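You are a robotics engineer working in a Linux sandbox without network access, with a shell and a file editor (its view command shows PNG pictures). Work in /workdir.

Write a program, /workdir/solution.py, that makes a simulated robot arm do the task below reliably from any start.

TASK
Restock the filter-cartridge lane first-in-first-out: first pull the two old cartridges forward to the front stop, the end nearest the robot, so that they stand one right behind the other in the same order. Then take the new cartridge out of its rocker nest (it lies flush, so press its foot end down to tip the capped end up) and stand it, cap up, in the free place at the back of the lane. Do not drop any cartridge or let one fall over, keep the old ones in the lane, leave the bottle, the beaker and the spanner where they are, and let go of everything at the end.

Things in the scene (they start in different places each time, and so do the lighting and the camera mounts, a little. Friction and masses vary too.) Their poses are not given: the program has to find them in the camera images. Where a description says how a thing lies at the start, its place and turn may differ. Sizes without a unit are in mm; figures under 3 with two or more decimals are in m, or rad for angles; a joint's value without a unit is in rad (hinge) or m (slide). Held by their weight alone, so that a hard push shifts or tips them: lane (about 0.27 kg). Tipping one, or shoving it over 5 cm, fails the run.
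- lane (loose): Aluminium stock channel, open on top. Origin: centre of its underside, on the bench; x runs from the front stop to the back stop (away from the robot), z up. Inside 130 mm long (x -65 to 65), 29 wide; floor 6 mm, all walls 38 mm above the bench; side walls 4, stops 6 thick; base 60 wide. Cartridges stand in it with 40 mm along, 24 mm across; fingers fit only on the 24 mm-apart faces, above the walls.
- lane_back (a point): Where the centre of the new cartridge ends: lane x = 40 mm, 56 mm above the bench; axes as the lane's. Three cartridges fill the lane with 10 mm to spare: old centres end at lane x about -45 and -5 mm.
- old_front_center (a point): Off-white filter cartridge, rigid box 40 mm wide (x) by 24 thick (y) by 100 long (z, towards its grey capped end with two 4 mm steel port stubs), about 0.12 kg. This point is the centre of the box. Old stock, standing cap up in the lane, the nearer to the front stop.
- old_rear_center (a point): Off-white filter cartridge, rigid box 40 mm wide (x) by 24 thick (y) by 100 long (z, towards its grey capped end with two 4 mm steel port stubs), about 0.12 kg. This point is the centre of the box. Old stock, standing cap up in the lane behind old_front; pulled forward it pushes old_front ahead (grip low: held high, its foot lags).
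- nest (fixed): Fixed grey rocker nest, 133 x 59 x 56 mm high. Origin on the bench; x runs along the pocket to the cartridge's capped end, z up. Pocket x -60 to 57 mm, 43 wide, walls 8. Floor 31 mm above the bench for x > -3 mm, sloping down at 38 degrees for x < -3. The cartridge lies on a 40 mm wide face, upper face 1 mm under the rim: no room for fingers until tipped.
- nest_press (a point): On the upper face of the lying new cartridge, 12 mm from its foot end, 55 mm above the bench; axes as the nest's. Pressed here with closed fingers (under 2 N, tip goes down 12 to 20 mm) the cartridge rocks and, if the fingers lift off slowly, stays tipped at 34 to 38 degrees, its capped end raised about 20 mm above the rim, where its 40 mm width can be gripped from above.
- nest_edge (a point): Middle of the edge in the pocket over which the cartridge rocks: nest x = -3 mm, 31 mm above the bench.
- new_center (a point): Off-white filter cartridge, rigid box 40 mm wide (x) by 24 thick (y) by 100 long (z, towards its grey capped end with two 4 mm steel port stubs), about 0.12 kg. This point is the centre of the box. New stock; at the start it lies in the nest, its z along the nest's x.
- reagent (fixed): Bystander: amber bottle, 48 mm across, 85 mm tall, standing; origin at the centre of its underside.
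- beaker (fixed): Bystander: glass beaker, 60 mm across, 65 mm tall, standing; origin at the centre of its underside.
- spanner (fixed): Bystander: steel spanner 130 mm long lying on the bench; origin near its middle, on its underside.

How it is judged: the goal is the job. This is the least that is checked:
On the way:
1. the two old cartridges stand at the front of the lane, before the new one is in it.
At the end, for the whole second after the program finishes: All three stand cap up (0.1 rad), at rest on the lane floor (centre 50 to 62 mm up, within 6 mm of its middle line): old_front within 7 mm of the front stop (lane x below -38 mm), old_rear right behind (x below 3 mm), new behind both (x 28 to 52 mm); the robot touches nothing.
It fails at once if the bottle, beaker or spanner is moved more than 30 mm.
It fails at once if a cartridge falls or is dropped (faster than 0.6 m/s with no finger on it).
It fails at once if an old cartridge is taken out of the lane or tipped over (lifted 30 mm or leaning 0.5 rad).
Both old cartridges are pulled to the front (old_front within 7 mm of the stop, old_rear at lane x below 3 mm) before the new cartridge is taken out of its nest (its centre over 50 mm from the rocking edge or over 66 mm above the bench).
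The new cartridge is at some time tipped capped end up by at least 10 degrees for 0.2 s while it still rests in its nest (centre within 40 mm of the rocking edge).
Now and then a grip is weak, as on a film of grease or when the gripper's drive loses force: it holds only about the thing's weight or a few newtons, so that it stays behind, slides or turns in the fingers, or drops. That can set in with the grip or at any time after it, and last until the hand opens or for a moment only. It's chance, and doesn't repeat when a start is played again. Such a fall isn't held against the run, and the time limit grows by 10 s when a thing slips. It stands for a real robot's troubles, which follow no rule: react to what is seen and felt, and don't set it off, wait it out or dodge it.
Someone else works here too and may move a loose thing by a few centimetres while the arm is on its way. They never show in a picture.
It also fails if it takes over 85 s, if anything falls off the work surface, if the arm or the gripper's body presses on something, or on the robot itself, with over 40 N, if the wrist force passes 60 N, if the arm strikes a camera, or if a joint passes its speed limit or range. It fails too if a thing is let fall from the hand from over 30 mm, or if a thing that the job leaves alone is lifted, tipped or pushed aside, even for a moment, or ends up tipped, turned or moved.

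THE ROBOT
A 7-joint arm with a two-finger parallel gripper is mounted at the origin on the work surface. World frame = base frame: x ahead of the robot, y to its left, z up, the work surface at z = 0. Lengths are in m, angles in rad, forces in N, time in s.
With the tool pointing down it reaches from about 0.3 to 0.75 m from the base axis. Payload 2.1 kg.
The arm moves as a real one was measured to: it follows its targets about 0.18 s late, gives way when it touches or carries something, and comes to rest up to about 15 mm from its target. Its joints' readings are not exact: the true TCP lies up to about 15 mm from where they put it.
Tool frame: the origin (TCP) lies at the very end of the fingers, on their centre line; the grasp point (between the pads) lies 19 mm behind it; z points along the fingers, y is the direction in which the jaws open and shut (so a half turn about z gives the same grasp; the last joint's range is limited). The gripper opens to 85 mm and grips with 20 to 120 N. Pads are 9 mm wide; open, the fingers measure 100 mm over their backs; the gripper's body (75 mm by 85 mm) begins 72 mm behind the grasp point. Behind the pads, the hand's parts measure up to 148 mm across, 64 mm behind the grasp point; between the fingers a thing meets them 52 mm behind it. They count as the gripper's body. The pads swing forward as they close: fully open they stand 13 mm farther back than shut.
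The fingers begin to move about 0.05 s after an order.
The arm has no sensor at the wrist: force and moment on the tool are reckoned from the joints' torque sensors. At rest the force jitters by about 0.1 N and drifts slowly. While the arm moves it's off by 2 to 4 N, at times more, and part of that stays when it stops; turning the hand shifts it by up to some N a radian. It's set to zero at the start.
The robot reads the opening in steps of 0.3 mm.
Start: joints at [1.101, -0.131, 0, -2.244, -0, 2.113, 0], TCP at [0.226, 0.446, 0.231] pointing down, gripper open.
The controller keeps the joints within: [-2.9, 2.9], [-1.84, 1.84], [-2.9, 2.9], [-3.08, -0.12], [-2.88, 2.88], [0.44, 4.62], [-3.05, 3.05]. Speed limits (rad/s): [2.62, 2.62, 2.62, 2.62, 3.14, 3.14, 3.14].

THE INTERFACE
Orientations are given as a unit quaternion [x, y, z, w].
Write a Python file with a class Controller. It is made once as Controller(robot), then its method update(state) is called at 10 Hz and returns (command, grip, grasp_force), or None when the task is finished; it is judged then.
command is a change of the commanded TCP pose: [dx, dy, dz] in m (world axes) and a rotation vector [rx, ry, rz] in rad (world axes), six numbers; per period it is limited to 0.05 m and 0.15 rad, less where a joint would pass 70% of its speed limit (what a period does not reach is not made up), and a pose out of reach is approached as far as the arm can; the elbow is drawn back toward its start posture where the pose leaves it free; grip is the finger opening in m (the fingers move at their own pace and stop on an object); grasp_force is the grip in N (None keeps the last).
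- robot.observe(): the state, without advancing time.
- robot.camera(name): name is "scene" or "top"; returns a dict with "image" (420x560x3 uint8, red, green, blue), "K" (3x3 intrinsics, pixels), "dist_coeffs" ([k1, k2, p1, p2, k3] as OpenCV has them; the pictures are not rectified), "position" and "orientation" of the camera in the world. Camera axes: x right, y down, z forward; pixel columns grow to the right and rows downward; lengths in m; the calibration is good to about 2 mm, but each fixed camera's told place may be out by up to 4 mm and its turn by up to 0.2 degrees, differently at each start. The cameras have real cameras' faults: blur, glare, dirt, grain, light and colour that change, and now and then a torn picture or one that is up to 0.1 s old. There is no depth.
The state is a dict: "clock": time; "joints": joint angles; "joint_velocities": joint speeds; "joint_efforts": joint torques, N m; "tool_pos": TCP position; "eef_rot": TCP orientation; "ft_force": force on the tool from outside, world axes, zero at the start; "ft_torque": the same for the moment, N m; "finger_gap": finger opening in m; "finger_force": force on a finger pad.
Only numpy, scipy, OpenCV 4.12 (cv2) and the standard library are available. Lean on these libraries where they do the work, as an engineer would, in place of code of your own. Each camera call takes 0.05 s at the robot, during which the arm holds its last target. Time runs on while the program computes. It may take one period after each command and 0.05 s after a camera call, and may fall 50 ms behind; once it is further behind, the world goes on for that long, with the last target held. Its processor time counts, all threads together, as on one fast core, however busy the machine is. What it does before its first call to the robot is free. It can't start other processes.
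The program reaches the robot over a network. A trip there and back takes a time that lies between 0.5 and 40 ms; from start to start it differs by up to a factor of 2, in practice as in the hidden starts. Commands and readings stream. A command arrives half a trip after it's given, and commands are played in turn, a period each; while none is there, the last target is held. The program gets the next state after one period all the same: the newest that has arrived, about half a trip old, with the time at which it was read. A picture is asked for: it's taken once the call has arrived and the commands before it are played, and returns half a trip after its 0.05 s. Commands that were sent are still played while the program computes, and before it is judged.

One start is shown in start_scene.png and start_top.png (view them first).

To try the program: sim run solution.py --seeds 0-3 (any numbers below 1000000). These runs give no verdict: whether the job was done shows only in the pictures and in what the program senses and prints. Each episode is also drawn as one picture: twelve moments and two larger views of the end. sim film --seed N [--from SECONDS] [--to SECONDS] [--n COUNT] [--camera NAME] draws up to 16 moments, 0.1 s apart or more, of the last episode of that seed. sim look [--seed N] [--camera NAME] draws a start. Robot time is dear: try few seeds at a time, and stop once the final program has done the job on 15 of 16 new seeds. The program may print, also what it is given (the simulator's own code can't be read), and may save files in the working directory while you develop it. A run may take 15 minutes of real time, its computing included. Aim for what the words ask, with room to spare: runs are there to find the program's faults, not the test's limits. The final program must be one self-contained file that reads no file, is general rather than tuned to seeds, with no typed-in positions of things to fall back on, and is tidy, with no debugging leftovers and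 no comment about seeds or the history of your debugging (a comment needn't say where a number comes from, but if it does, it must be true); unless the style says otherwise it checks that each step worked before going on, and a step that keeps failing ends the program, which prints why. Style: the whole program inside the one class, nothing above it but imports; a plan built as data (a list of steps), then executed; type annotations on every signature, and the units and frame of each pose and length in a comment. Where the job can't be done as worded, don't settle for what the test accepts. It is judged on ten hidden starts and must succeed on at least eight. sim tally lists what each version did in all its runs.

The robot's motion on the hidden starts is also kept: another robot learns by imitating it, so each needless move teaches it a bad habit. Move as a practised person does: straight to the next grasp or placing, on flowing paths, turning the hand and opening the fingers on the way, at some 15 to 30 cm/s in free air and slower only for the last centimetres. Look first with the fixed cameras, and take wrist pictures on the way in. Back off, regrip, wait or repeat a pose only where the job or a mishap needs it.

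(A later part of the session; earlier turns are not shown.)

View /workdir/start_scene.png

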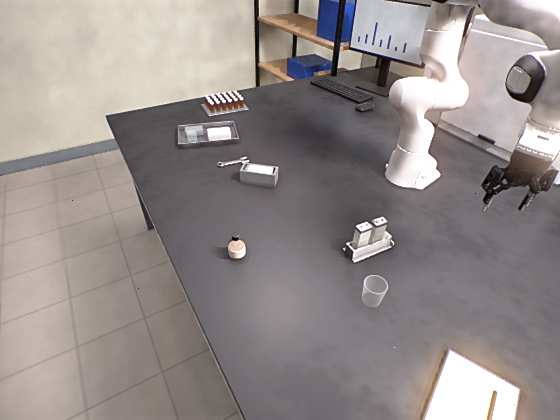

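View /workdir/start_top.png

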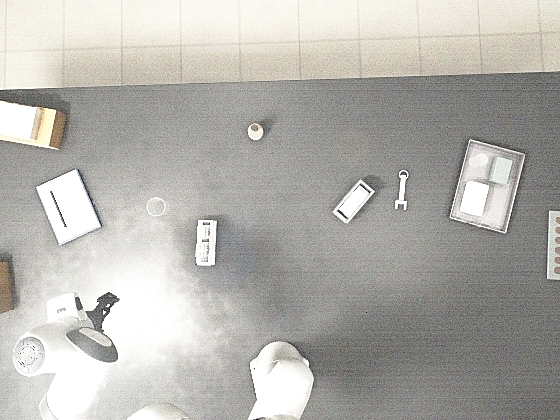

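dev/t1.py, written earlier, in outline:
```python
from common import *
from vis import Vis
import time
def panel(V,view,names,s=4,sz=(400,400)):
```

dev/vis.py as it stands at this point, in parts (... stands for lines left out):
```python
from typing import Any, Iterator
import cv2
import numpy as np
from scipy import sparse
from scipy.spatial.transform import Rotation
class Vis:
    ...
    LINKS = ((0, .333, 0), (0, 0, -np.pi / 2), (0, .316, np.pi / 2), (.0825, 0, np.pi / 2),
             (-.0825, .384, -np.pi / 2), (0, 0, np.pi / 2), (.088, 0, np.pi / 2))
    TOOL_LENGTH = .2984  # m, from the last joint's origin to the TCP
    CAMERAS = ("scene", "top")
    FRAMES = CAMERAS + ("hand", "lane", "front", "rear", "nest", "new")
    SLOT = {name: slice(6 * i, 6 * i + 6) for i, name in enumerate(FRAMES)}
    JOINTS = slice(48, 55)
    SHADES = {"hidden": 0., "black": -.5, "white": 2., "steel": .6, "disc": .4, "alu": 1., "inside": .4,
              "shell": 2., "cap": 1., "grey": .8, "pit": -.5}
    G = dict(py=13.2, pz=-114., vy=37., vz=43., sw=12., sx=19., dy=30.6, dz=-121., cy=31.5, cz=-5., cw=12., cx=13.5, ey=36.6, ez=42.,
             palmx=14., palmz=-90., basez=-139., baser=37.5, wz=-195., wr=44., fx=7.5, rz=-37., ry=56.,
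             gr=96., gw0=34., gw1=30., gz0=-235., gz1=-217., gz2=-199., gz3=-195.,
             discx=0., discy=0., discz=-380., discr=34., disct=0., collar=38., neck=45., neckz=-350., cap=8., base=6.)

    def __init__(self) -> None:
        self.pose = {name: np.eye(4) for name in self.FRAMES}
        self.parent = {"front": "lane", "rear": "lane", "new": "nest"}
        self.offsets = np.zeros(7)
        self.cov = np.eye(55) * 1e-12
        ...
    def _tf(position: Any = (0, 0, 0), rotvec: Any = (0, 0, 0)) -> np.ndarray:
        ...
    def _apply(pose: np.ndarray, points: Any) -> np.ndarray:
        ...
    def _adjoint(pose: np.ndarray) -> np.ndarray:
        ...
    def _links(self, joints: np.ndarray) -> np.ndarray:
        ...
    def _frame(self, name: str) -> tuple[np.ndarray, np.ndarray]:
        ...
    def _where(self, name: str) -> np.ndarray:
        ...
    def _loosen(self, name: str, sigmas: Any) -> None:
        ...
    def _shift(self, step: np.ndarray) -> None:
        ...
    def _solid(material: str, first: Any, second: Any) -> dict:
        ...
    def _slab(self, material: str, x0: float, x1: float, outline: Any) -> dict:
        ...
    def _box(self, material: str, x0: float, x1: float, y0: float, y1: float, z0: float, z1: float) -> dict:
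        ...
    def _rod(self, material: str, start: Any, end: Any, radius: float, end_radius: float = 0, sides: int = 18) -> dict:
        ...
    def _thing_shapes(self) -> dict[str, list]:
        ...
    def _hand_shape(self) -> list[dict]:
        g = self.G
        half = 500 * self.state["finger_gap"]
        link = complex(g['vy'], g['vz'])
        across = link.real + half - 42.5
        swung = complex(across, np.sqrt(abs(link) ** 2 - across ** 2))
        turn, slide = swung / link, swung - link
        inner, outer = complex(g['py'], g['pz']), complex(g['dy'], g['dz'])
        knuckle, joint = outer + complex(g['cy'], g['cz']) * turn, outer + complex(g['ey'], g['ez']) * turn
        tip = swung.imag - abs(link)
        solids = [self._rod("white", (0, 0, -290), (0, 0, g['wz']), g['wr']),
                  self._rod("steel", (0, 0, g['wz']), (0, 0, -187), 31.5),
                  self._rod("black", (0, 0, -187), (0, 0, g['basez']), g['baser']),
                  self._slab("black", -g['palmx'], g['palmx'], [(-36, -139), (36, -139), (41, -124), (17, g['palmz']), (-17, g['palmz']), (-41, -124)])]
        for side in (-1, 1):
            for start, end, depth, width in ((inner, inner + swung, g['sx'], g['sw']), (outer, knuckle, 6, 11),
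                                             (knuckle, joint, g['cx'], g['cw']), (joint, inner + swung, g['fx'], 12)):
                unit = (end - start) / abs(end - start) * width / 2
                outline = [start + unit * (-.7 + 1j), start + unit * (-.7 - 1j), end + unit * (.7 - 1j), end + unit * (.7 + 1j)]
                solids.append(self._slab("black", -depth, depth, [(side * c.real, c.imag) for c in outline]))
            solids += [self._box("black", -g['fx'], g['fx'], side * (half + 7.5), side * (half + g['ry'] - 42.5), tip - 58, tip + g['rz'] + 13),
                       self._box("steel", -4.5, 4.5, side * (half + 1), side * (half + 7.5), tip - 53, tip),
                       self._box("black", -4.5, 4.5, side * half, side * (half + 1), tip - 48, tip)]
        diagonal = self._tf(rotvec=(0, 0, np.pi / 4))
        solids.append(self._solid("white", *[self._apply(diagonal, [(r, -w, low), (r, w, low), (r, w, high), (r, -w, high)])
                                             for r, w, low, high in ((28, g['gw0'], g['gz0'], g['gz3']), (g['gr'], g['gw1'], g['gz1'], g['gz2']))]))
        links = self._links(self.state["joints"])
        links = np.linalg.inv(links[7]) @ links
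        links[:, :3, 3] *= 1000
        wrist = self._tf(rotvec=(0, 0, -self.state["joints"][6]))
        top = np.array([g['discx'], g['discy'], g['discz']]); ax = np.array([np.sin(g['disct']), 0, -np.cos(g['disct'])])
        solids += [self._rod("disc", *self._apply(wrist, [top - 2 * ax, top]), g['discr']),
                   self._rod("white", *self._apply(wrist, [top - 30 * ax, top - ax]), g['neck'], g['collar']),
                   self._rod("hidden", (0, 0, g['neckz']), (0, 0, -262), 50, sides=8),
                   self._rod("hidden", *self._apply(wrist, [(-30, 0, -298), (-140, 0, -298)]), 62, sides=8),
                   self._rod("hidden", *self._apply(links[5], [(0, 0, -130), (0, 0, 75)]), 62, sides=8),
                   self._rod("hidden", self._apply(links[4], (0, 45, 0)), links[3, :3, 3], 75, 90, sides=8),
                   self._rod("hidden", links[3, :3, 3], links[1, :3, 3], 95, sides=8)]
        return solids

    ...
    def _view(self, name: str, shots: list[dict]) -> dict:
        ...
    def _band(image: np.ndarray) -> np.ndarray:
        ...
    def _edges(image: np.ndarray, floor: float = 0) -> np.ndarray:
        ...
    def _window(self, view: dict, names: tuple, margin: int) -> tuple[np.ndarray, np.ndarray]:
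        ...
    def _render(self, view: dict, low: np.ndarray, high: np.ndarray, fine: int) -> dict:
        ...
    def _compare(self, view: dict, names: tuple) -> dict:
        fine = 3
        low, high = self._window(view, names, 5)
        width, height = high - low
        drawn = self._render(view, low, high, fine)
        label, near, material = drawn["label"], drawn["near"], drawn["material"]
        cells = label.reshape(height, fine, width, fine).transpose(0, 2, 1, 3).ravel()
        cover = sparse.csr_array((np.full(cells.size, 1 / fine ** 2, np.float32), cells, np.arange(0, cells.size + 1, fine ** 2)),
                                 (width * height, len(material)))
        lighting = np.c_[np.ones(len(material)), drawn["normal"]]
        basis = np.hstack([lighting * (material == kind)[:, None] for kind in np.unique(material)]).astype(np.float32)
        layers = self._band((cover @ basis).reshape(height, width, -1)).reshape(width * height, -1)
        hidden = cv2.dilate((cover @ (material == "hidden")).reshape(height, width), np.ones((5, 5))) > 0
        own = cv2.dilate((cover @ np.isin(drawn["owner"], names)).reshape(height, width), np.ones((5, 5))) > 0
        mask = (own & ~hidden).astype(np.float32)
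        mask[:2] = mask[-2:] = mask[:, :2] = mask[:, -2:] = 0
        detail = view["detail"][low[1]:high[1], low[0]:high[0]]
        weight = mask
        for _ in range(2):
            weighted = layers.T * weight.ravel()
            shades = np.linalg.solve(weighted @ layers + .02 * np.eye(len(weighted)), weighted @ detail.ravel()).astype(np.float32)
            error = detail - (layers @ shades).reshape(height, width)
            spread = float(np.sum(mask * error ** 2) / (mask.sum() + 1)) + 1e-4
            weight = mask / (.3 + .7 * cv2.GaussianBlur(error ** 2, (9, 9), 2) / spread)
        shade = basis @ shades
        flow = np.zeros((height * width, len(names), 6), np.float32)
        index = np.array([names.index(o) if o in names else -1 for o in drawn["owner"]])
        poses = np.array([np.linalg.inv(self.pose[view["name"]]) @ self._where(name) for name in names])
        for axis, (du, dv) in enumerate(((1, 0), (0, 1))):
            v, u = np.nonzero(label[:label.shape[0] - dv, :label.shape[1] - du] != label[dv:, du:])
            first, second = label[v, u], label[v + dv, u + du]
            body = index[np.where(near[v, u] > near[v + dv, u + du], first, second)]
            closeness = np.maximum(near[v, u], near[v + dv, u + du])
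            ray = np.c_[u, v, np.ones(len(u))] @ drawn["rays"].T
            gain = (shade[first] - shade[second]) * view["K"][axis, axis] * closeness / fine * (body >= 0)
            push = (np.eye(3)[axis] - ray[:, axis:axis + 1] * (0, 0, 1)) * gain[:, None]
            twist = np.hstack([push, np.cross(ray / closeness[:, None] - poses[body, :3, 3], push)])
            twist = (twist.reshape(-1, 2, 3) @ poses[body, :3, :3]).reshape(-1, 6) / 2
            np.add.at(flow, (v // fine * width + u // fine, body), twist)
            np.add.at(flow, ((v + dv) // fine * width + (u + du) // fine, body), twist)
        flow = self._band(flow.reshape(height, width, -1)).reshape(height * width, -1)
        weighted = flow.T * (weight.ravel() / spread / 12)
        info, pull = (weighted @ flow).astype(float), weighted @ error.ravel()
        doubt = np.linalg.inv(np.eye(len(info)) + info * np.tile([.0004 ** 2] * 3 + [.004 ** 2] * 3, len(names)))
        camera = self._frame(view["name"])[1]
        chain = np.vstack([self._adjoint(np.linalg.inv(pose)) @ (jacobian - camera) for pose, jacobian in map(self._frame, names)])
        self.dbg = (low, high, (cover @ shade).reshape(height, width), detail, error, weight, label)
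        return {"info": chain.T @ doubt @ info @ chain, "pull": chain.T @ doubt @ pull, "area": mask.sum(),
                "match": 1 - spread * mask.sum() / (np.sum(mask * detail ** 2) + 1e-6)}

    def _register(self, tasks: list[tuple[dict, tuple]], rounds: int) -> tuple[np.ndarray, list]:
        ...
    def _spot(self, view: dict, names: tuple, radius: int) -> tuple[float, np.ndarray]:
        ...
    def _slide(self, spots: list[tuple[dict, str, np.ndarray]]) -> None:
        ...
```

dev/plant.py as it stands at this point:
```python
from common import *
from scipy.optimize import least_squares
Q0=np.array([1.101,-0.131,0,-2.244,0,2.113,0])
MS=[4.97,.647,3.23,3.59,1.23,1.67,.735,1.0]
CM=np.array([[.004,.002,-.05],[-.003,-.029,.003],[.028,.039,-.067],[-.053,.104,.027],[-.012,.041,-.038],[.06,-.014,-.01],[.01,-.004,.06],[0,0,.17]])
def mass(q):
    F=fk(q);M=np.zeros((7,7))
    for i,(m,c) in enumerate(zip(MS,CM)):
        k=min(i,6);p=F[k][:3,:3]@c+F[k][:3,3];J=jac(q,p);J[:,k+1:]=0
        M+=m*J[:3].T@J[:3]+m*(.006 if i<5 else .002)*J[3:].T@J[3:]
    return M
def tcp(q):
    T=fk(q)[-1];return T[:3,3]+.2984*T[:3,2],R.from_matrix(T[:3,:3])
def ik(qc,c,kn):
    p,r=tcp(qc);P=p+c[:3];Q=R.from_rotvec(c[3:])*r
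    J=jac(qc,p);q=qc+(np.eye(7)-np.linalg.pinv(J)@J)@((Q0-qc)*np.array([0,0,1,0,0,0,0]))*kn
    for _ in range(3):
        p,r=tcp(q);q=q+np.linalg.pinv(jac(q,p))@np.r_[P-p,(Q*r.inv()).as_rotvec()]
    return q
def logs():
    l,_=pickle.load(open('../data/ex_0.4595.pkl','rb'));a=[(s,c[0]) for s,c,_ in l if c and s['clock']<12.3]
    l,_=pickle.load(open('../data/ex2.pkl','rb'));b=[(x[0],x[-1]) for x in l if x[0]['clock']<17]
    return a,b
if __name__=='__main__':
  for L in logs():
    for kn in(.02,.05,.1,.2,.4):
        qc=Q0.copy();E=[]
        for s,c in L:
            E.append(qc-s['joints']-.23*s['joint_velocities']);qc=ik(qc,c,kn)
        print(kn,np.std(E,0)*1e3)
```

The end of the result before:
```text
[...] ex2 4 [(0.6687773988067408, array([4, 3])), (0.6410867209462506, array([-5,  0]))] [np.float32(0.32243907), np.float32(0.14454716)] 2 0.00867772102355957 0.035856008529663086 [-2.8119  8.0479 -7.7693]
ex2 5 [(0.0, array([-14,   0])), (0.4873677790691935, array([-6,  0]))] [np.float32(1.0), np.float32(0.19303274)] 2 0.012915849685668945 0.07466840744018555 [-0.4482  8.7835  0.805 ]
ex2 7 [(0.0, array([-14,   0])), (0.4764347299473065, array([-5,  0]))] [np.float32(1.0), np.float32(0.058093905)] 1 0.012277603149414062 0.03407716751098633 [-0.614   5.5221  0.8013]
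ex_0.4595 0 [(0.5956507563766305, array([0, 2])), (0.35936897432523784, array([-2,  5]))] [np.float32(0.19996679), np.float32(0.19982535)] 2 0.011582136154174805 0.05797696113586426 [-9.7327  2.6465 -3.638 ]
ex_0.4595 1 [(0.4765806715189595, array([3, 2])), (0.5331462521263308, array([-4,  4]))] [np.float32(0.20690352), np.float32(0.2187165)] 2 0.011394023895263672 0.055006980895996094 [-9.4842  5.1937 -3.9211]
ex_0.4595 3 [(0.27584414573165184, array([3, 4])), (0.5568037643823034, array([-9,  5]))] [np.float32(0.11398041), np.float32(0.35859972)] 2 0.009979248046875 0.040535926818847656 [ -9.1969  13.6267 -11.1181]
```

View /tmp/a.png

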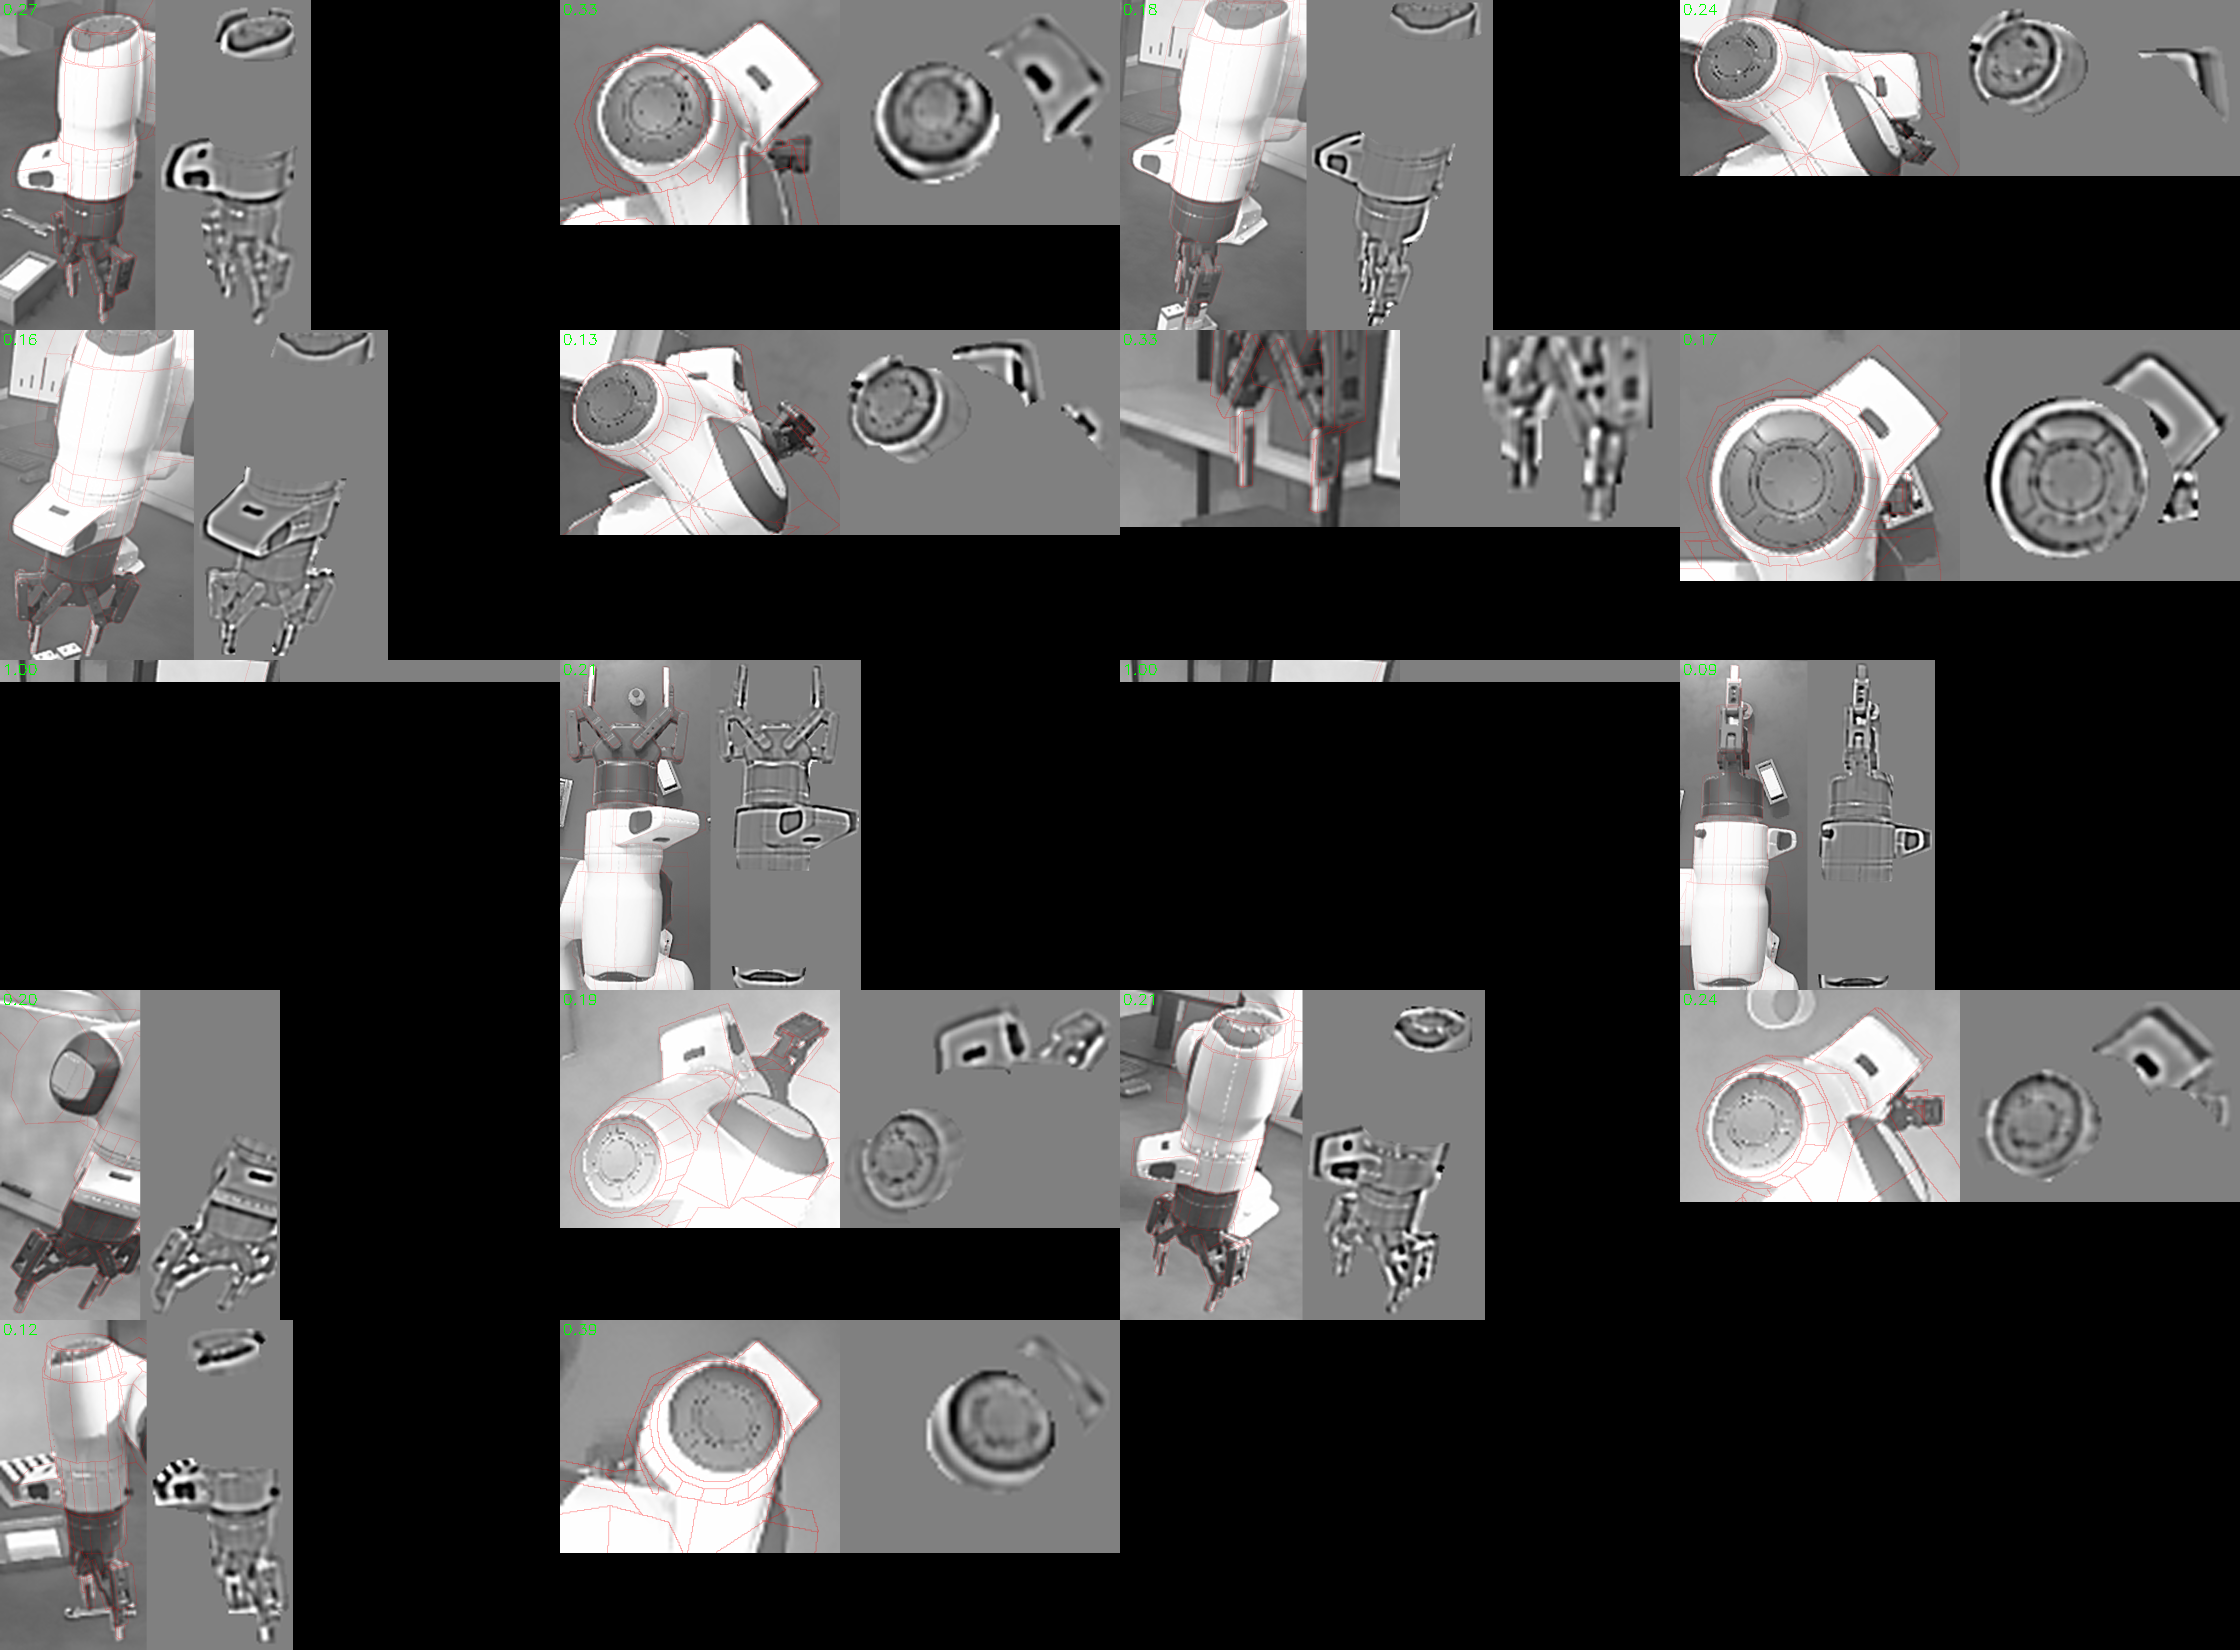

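```bash
cd /workdir/dev; cat > t2.py <<'E'
from t1 import *
log,shots=pickle.load(open(f'../data/ex2.pkl','rb'))
s=shots[1];V=Vis();V.state=s['state'];V.shapes['hand']=V._hand_shape()
views=[V._view(c,s[c]) for c in V.CAMERAS]
sp=[V._spot(v,('hand',),14) for v in views]
V._slide([(v,'hand',x[1]) for v,x in zip(views,sp) if x[0]>.15])
for i in range(6):
  cov,m=V._register([(v,('hand',)) for v in views],1);print(m,(V._where('hand')[:3,3]-V.state['tool_pos'])*1e3)
o=[]
for v in views:
    V._compare(v,('hand',));low,high,S,det,err,w,lab=V.dbg
    g=v['grey'][low[1]:high[1],low[0]:high[0]]
    a=np.hstack([g*15,128+S*15,128+det*60,128+(det-err)*60,w*80]);a=cv2.resize(a.clip(0,255).astype(np.uint8),None,fx=5,fy=5,interpolation=0);o.append(np.pad(a,((0,0),(0,2400-a.shape[1]))))
cv2.imwrite('/tmp/a.png',np.vstack(o))
E
python3 t2.py
```

View /tmp/a.png

```text
[np.float32(0.17805594), np.float32(0.17754972)] [-9.4123  7.312  -5.1288]
[np.float32(0.24486041), np.float32(0.25206202)] [-11.0272   7.4695  -6.5014]
[np.float32(0.27354515), np.float32(0.31312972)] [-11.896    8.2655  -7.4685]
[np.float32(0.28832054), np.float32(0.34508866)] [-11.7442   8.5494  -7.8628]
[np.float32(0.30294317), np.float32(0.349721)] [-11.3061   8.8333  -8.0053]
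[np.float32(0.31938243), np.float32(0.36678684)] [-11.0639   9.0951  -8.2609]
```

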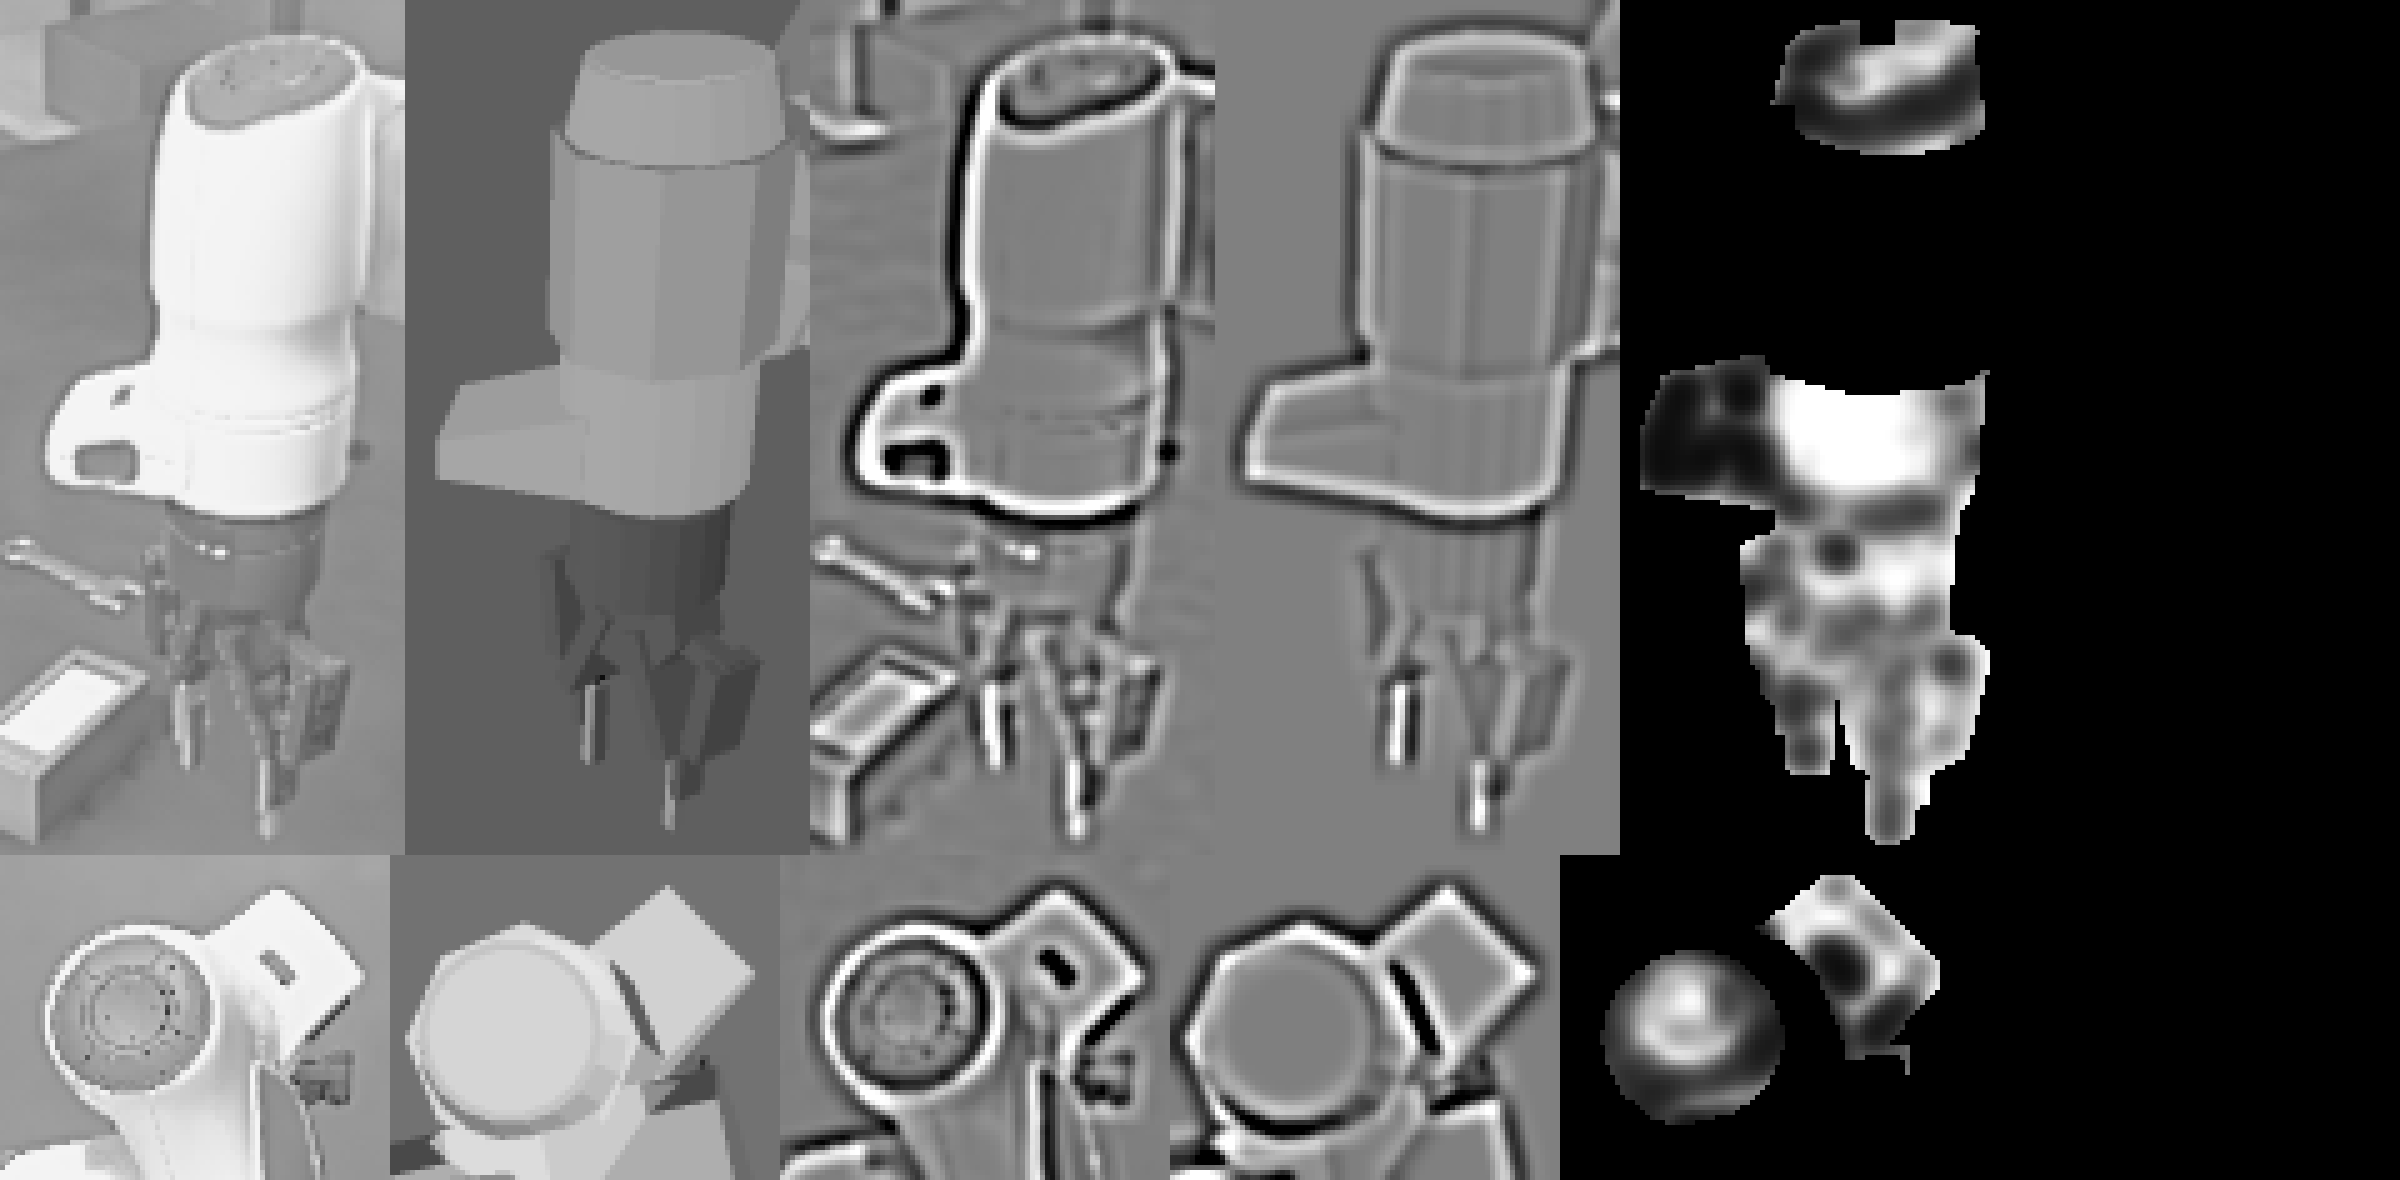

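```bash
cd /workdir/dev; python3 - <<'E'
s=open('vis.py').read()
a=s.index("        diagonal = self._tf");b=s.index("                   self._rod(\"hidden\", *self._apply(wrist, [(-30")
s=s[:a]+'''        diagonal = self._tf(rotvec=(0, 0, np.pi / 4))
        for material, *sections in (("white", (28, g['gw0'], g['gz0'], g['gz3']), (g['gr'], g['gw1'], g['gz1'], g['gz2'])),
                                    ("button", (g['b0'], g['bw'], g['bz0'], -215), (g['b1'], g['bw'], g['bz1'], -215)),
                                    ("button", (g['s0'], g['sw0'], g['sz0'], g['sz2']), (g['s1'], g['sw1'], g['sz1'], g['sz2']))):
            solids.append(self._solid(material, *[self._apply(diagonal, [(r, -w, low), (r, w, low), (r, w, high), (r, -w, high)])
                                                  for r, w, low, high in sections]))
        links = self._links(self.state["joints"])
        links = np.linalg.inv(links[7]) @ links
        links[:, :3, 3] *= 1000
        wrist = self._tf(rotvec=(0, 0, -self.state["joints"][6]))
        angles = np.arange(18) * np.pi / 9
        rings = [self._apply(wrist, np.c_[x + r * np.cos(angles), r * np.sin(angles), z + rise * np.cos(angles)])
                 for x, z, r, rise in ((0, -195, 44, 0), (0, g['z1'], g['r1'], 0), (g['x2'], g['z2'], g['r2'], 0), (g['x3'], g['z3'], g['r3'], 0), (g['x4'], g['discz'] + 1, g['collar'], g['disct'] * g['collar'] / g['discr']),
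                                       (g['discx'], g['discz'] + 1, g['discr'], g['disct']), (g['discx'], g['discz'], g['discr'], g['disct']))]
        solids += [self._solid("white", *rings[i:i + 2]) for i in (1, 2, 3)] + [self._solid("disc", *rings[5:])]
        solids += [
'''+s[b:]
s=s.replace('(0, 0, -290), (0, 0, g[\'wz\'])','(0, 0, g[\'z1\']), (0, 0, g[\'wz\'])')
s=s.replace("gr=96., gw0=34., gw1=30., gz0=-235., gz1=-217.","b0=62.,b1=69.,bw=9.,bz0=-229.,bz1=-226.,s0=56.,s1=78.,sw0=33.,sw1=31.5,sz0=-221.,sz1=-216.,sz2=-202.,z1=-255.,r1=42.,x2=0.,z2=-285.,r2=46.,x3=0.,z3=-340.,r3=46.,x4=0.,gr=90., gw0=34., gw1=30., gz0=-242., gz1=-215.")
s=s.replace("discx=0., discy=0., discz=-380., discr=34., disct=0., collar=38., neck=45., neckz=-350.","discx=0., discz=-377., discr=36., disct=8., collar=41.")
s=s.replace('"disc": .4,','"disc": .4, "button": .2,')
s=s.replace("        return {\"info\": chain.T","        self.dbg2 = (flow, chain, spread)\n        return {\"info\": chain.T")
s=s.replace("        shade = basis @ shades\n","        shade = basis @ shades\n        self.kinds = dict(zip(np.unique(material), shades.reshape(-1, 4)))\n")
open('vis.py','w').write(s)
E
cat > geo.py <<'E'
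from t1 import *
import json,os
def synth(V,view,low,high,kinds):
    d=V._render(view,low,high,3);L=np.c_[np.ones(len(d['material'])),d['normal']]
    sh=np.array([kinds.get(m,np.zeros(4))@l for m,l in zip(d['material'],L)],np.float32)
    return V._band(cv2.resize(sh[d['label']],None,fx=1/3,fy=1/3,interpolation=cv2.INTER_AREA)).ravel()
def episode(args):
    V,shots,keys,G=args;V.G=G;n=len(V.cov);m=len(keys);H=np.zeros((n+m,n+m));g=np.zeros(n+m);M=[]
    for st,views in shots:
        V.state=st
        for v in views:
            V.G=G;V.shapes['hand']=V._hand_shape();f=V._compare(v,('hand',))
            if f['area']<200: continue
            M.append(f['match']);low,high,S,det,err,w,lab=V.dbg;flow,chain,spread=V.dbg2;kinds=V.kinds;cols=[]
            for k in keys:
                o=[]
                for d in(.7,-.7):
                    V.G={**G,k:G[k]+d};V.shapes['hand']=V._hand_shape();o.append(synth(V,v,low,high,kinds))
                cols.append((o[0]-o[1])/1.4)
            J=np.c_[flow,np.array(cols).T];W=J.T*(w.ravel()/spread/12);h=W@J;b=W@err.ravel()
            s=np.r_[[.0004**2]*3,[.002**2]*3,np.zeros(m)];D=np.linalg.inv(np.eye(6+m)+h*s);h=D@h;b=D@b
            C=np.zeros((6+m,n+m));C[:6,:n]=chain;C[6:,n:]=np.eye(m);H+=C.T@h@C;g+=C.T@b
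    Pi=np.linalg.inv(V.cov);A=np.linalg.inv(H[:n,:n]+Pi);gx=g[:n]-Pi@V.total;B=H[:n,n:]
    return H[n:,n:]-B.T@A@B,g[n:]-B.T@A@gx,A@gx,A@B,M
def fit(eps,keys,its=8):
    from multiprocessing import Pool
    G=dict(Vis.G);G0=np.array([G[k] for k in keys])
    with Pool(4) as P:
      for it in range(its):
        r=P.map(episode,[(V,sh,keys,G) for V,sh in eps]);cur=np.array([G[k] for k in keys])
        d=np.linalg.solve(sum(x[0] for x in r)+np.eye(len(keys))/9,sum(x[1] for x in r)-(cur-G0)/25).clip(-2,2)
        for k,v in zip(keys,cur+d):G[k]=float(v)
        for (V,_),x in zip(eps,r): st=x[2]-x[3]@d;V._shift(st);V.total+=st;V.G=G
        print(it,np.mean(sum([x[4] for x in r],[])),np.abs(d).max(),flush=True)
    print({k:round(G[k],1) for k in keys});json.dump(G,open('G.json','w'));return G
def start(shots):
    V=Vis();out=[];sp=[]
    for s in shots:
        out.append((s['state'],[V._view(c,s[c]) for c in V.CAMERAS if c in s]))
    V.total=np.zeros(55);sh=V._shift
    def shift(st): sh(st);V.total+=st
    V._shift=shift;P=V.cov.copy()
    for st,views in out:
        V.state=st;V.shapes['hand']=V._hand_shape();sp=[(v,V._spot(v,('hand',),10)) for v in views]
        V._slide([(v,'hand',x[1]) for v,x in sp if x[0]>.15]);V._register([(v,('hand',)) for v in views],3)
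    del V._shift
    return V,out
if __name__=='__main__':
    if os.path.exists('G.json'): Vis.G.update(json.load(open('G.json')))
    a=pickle.load(open('../data/ex2.pkl','rb'))[1];b=pickle.load(open('../data/ex_0.4595.pkl','rb'))[1]
    eps=[start(a[4:]),start(a[:4]),start(b[:4]),start(b[4:])]
    keys=[k for k in Vis.G if k not in('cap','base','baser','wr','vy','vz')]
    fit(eps,keys,12);ims=[]
    for V,sh in eps:
        print(V.offsets)
        for st,views in sh[:3]:
            V.state=st;V.shapes['hand']=V._hand_shape();print((V._where('hand')[:3,3]-st['tool_pos'])*1e3)
            ims+=[panel(V,v,('hand',),sz=(280,330)) for v in views]
    grid(ims,4)
E
export OMP_NUM_THREADS=1 OPENBLAS_NUM_THREADS=1; time python3 geo.py
```

View /tmp/a.png

```text
0 0.23212455 2.0
1 0.3192893 1.273246573914207
2 0.38197973 1.2691146253124632
3 0.42905435 1.035448763146356
4 0.4630945 0.7449888788307657
5 0.49798208 0.8658670747627523
6 0.52974844 0.6222872837577348
7 0.56141746 0.7698554699914252
8 0.58460504 1.0480662674343697
9 0.59919965 1.0115407599917843
10 0.5953389 0.43048581832302046
11 0.61814946 1.2386093994755798
{'py': 12.9, 'pz': -118.3, 'sw': 12.1, 'sx': 12.9, 'dy': 29.7, 'dz': -123.0, 'cy': 31.4, 'cz': -3.4, 'cw': 11.8, 'cx': 11.8, 'ey': 37.3, 'ez': 42.4, 'palmx': 9.5, 'palmz': -90.1, 'basez': -138.1, 'wz': -198.2, 'fx': 6.2, 'rz': -36.1, 'ry': 55.2, 'b0': 54.8, 'b1': 62.0, 'bw': 9.6, 'bz0': -229.9, 'bz1': -226.7, 's0': 47.6, 's1': 73.5, 'sw0': 33.4, 'sw1': 31.6, 'sz0': -226.5, 'sz1': -218.9, 'sz2': -203.1, 'z1': -255.8, 'r1': 42.3, 'x2': -0.6, 'z2': -289.6, 'r2': 45.1, 'x3': 1.0, 'z3': -338.4, 'r3': 42.0, 'x4': 0.1, 'gr': 86.0, 'gw0': 35.3, 'gw1': 29.7, 'gz0': -236.3, 'gz1': -218.7, 'gz2': -201.1, 'gz3': -198.9, 'discx': 0.4, 'discz': -371.5, 'discr': 34.1, 'disct': 7.1, 'collar': 36.7}
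[ 0.008   0.0019  0.0061 -0.0027  0.015  -0.0083  0.0156]
[-2.6673 11.2836 -1.8337]
[ 0.8038 10.0857 -5.0453]
[ 0.8342 10.0887 -5.0534]
[-0.001  -0.0015  0.0123 -0.0139  0.0107 -0.0006  0.0094]
[-9.8501 -1.7435 -5.6634]
[-8.7349  6.6026 -5.461 ]
[-8.4959  6.6409 -5.4689]
[ 0.0043  0.0063  0.0068 -0.0092  0.0167 -0.0015  0.0043]
[-10.2807  -0.513   -7.774 ]
[-9.5878  3.4005 -7.4084]
[-8.2298  6.9965 -8.0738]
[ 0.0047  0.0056  0.0078 -0.0065  0.0163 -0.0058  0.0088]
[-3.8685 11.1262 -6.6473]
[-2.1196  9.6262 -5.655 ]
[-5.6353  3.5401 -6.0405]

real	1m17.344s
user	4m9.638s
sys	0m4.016s
```

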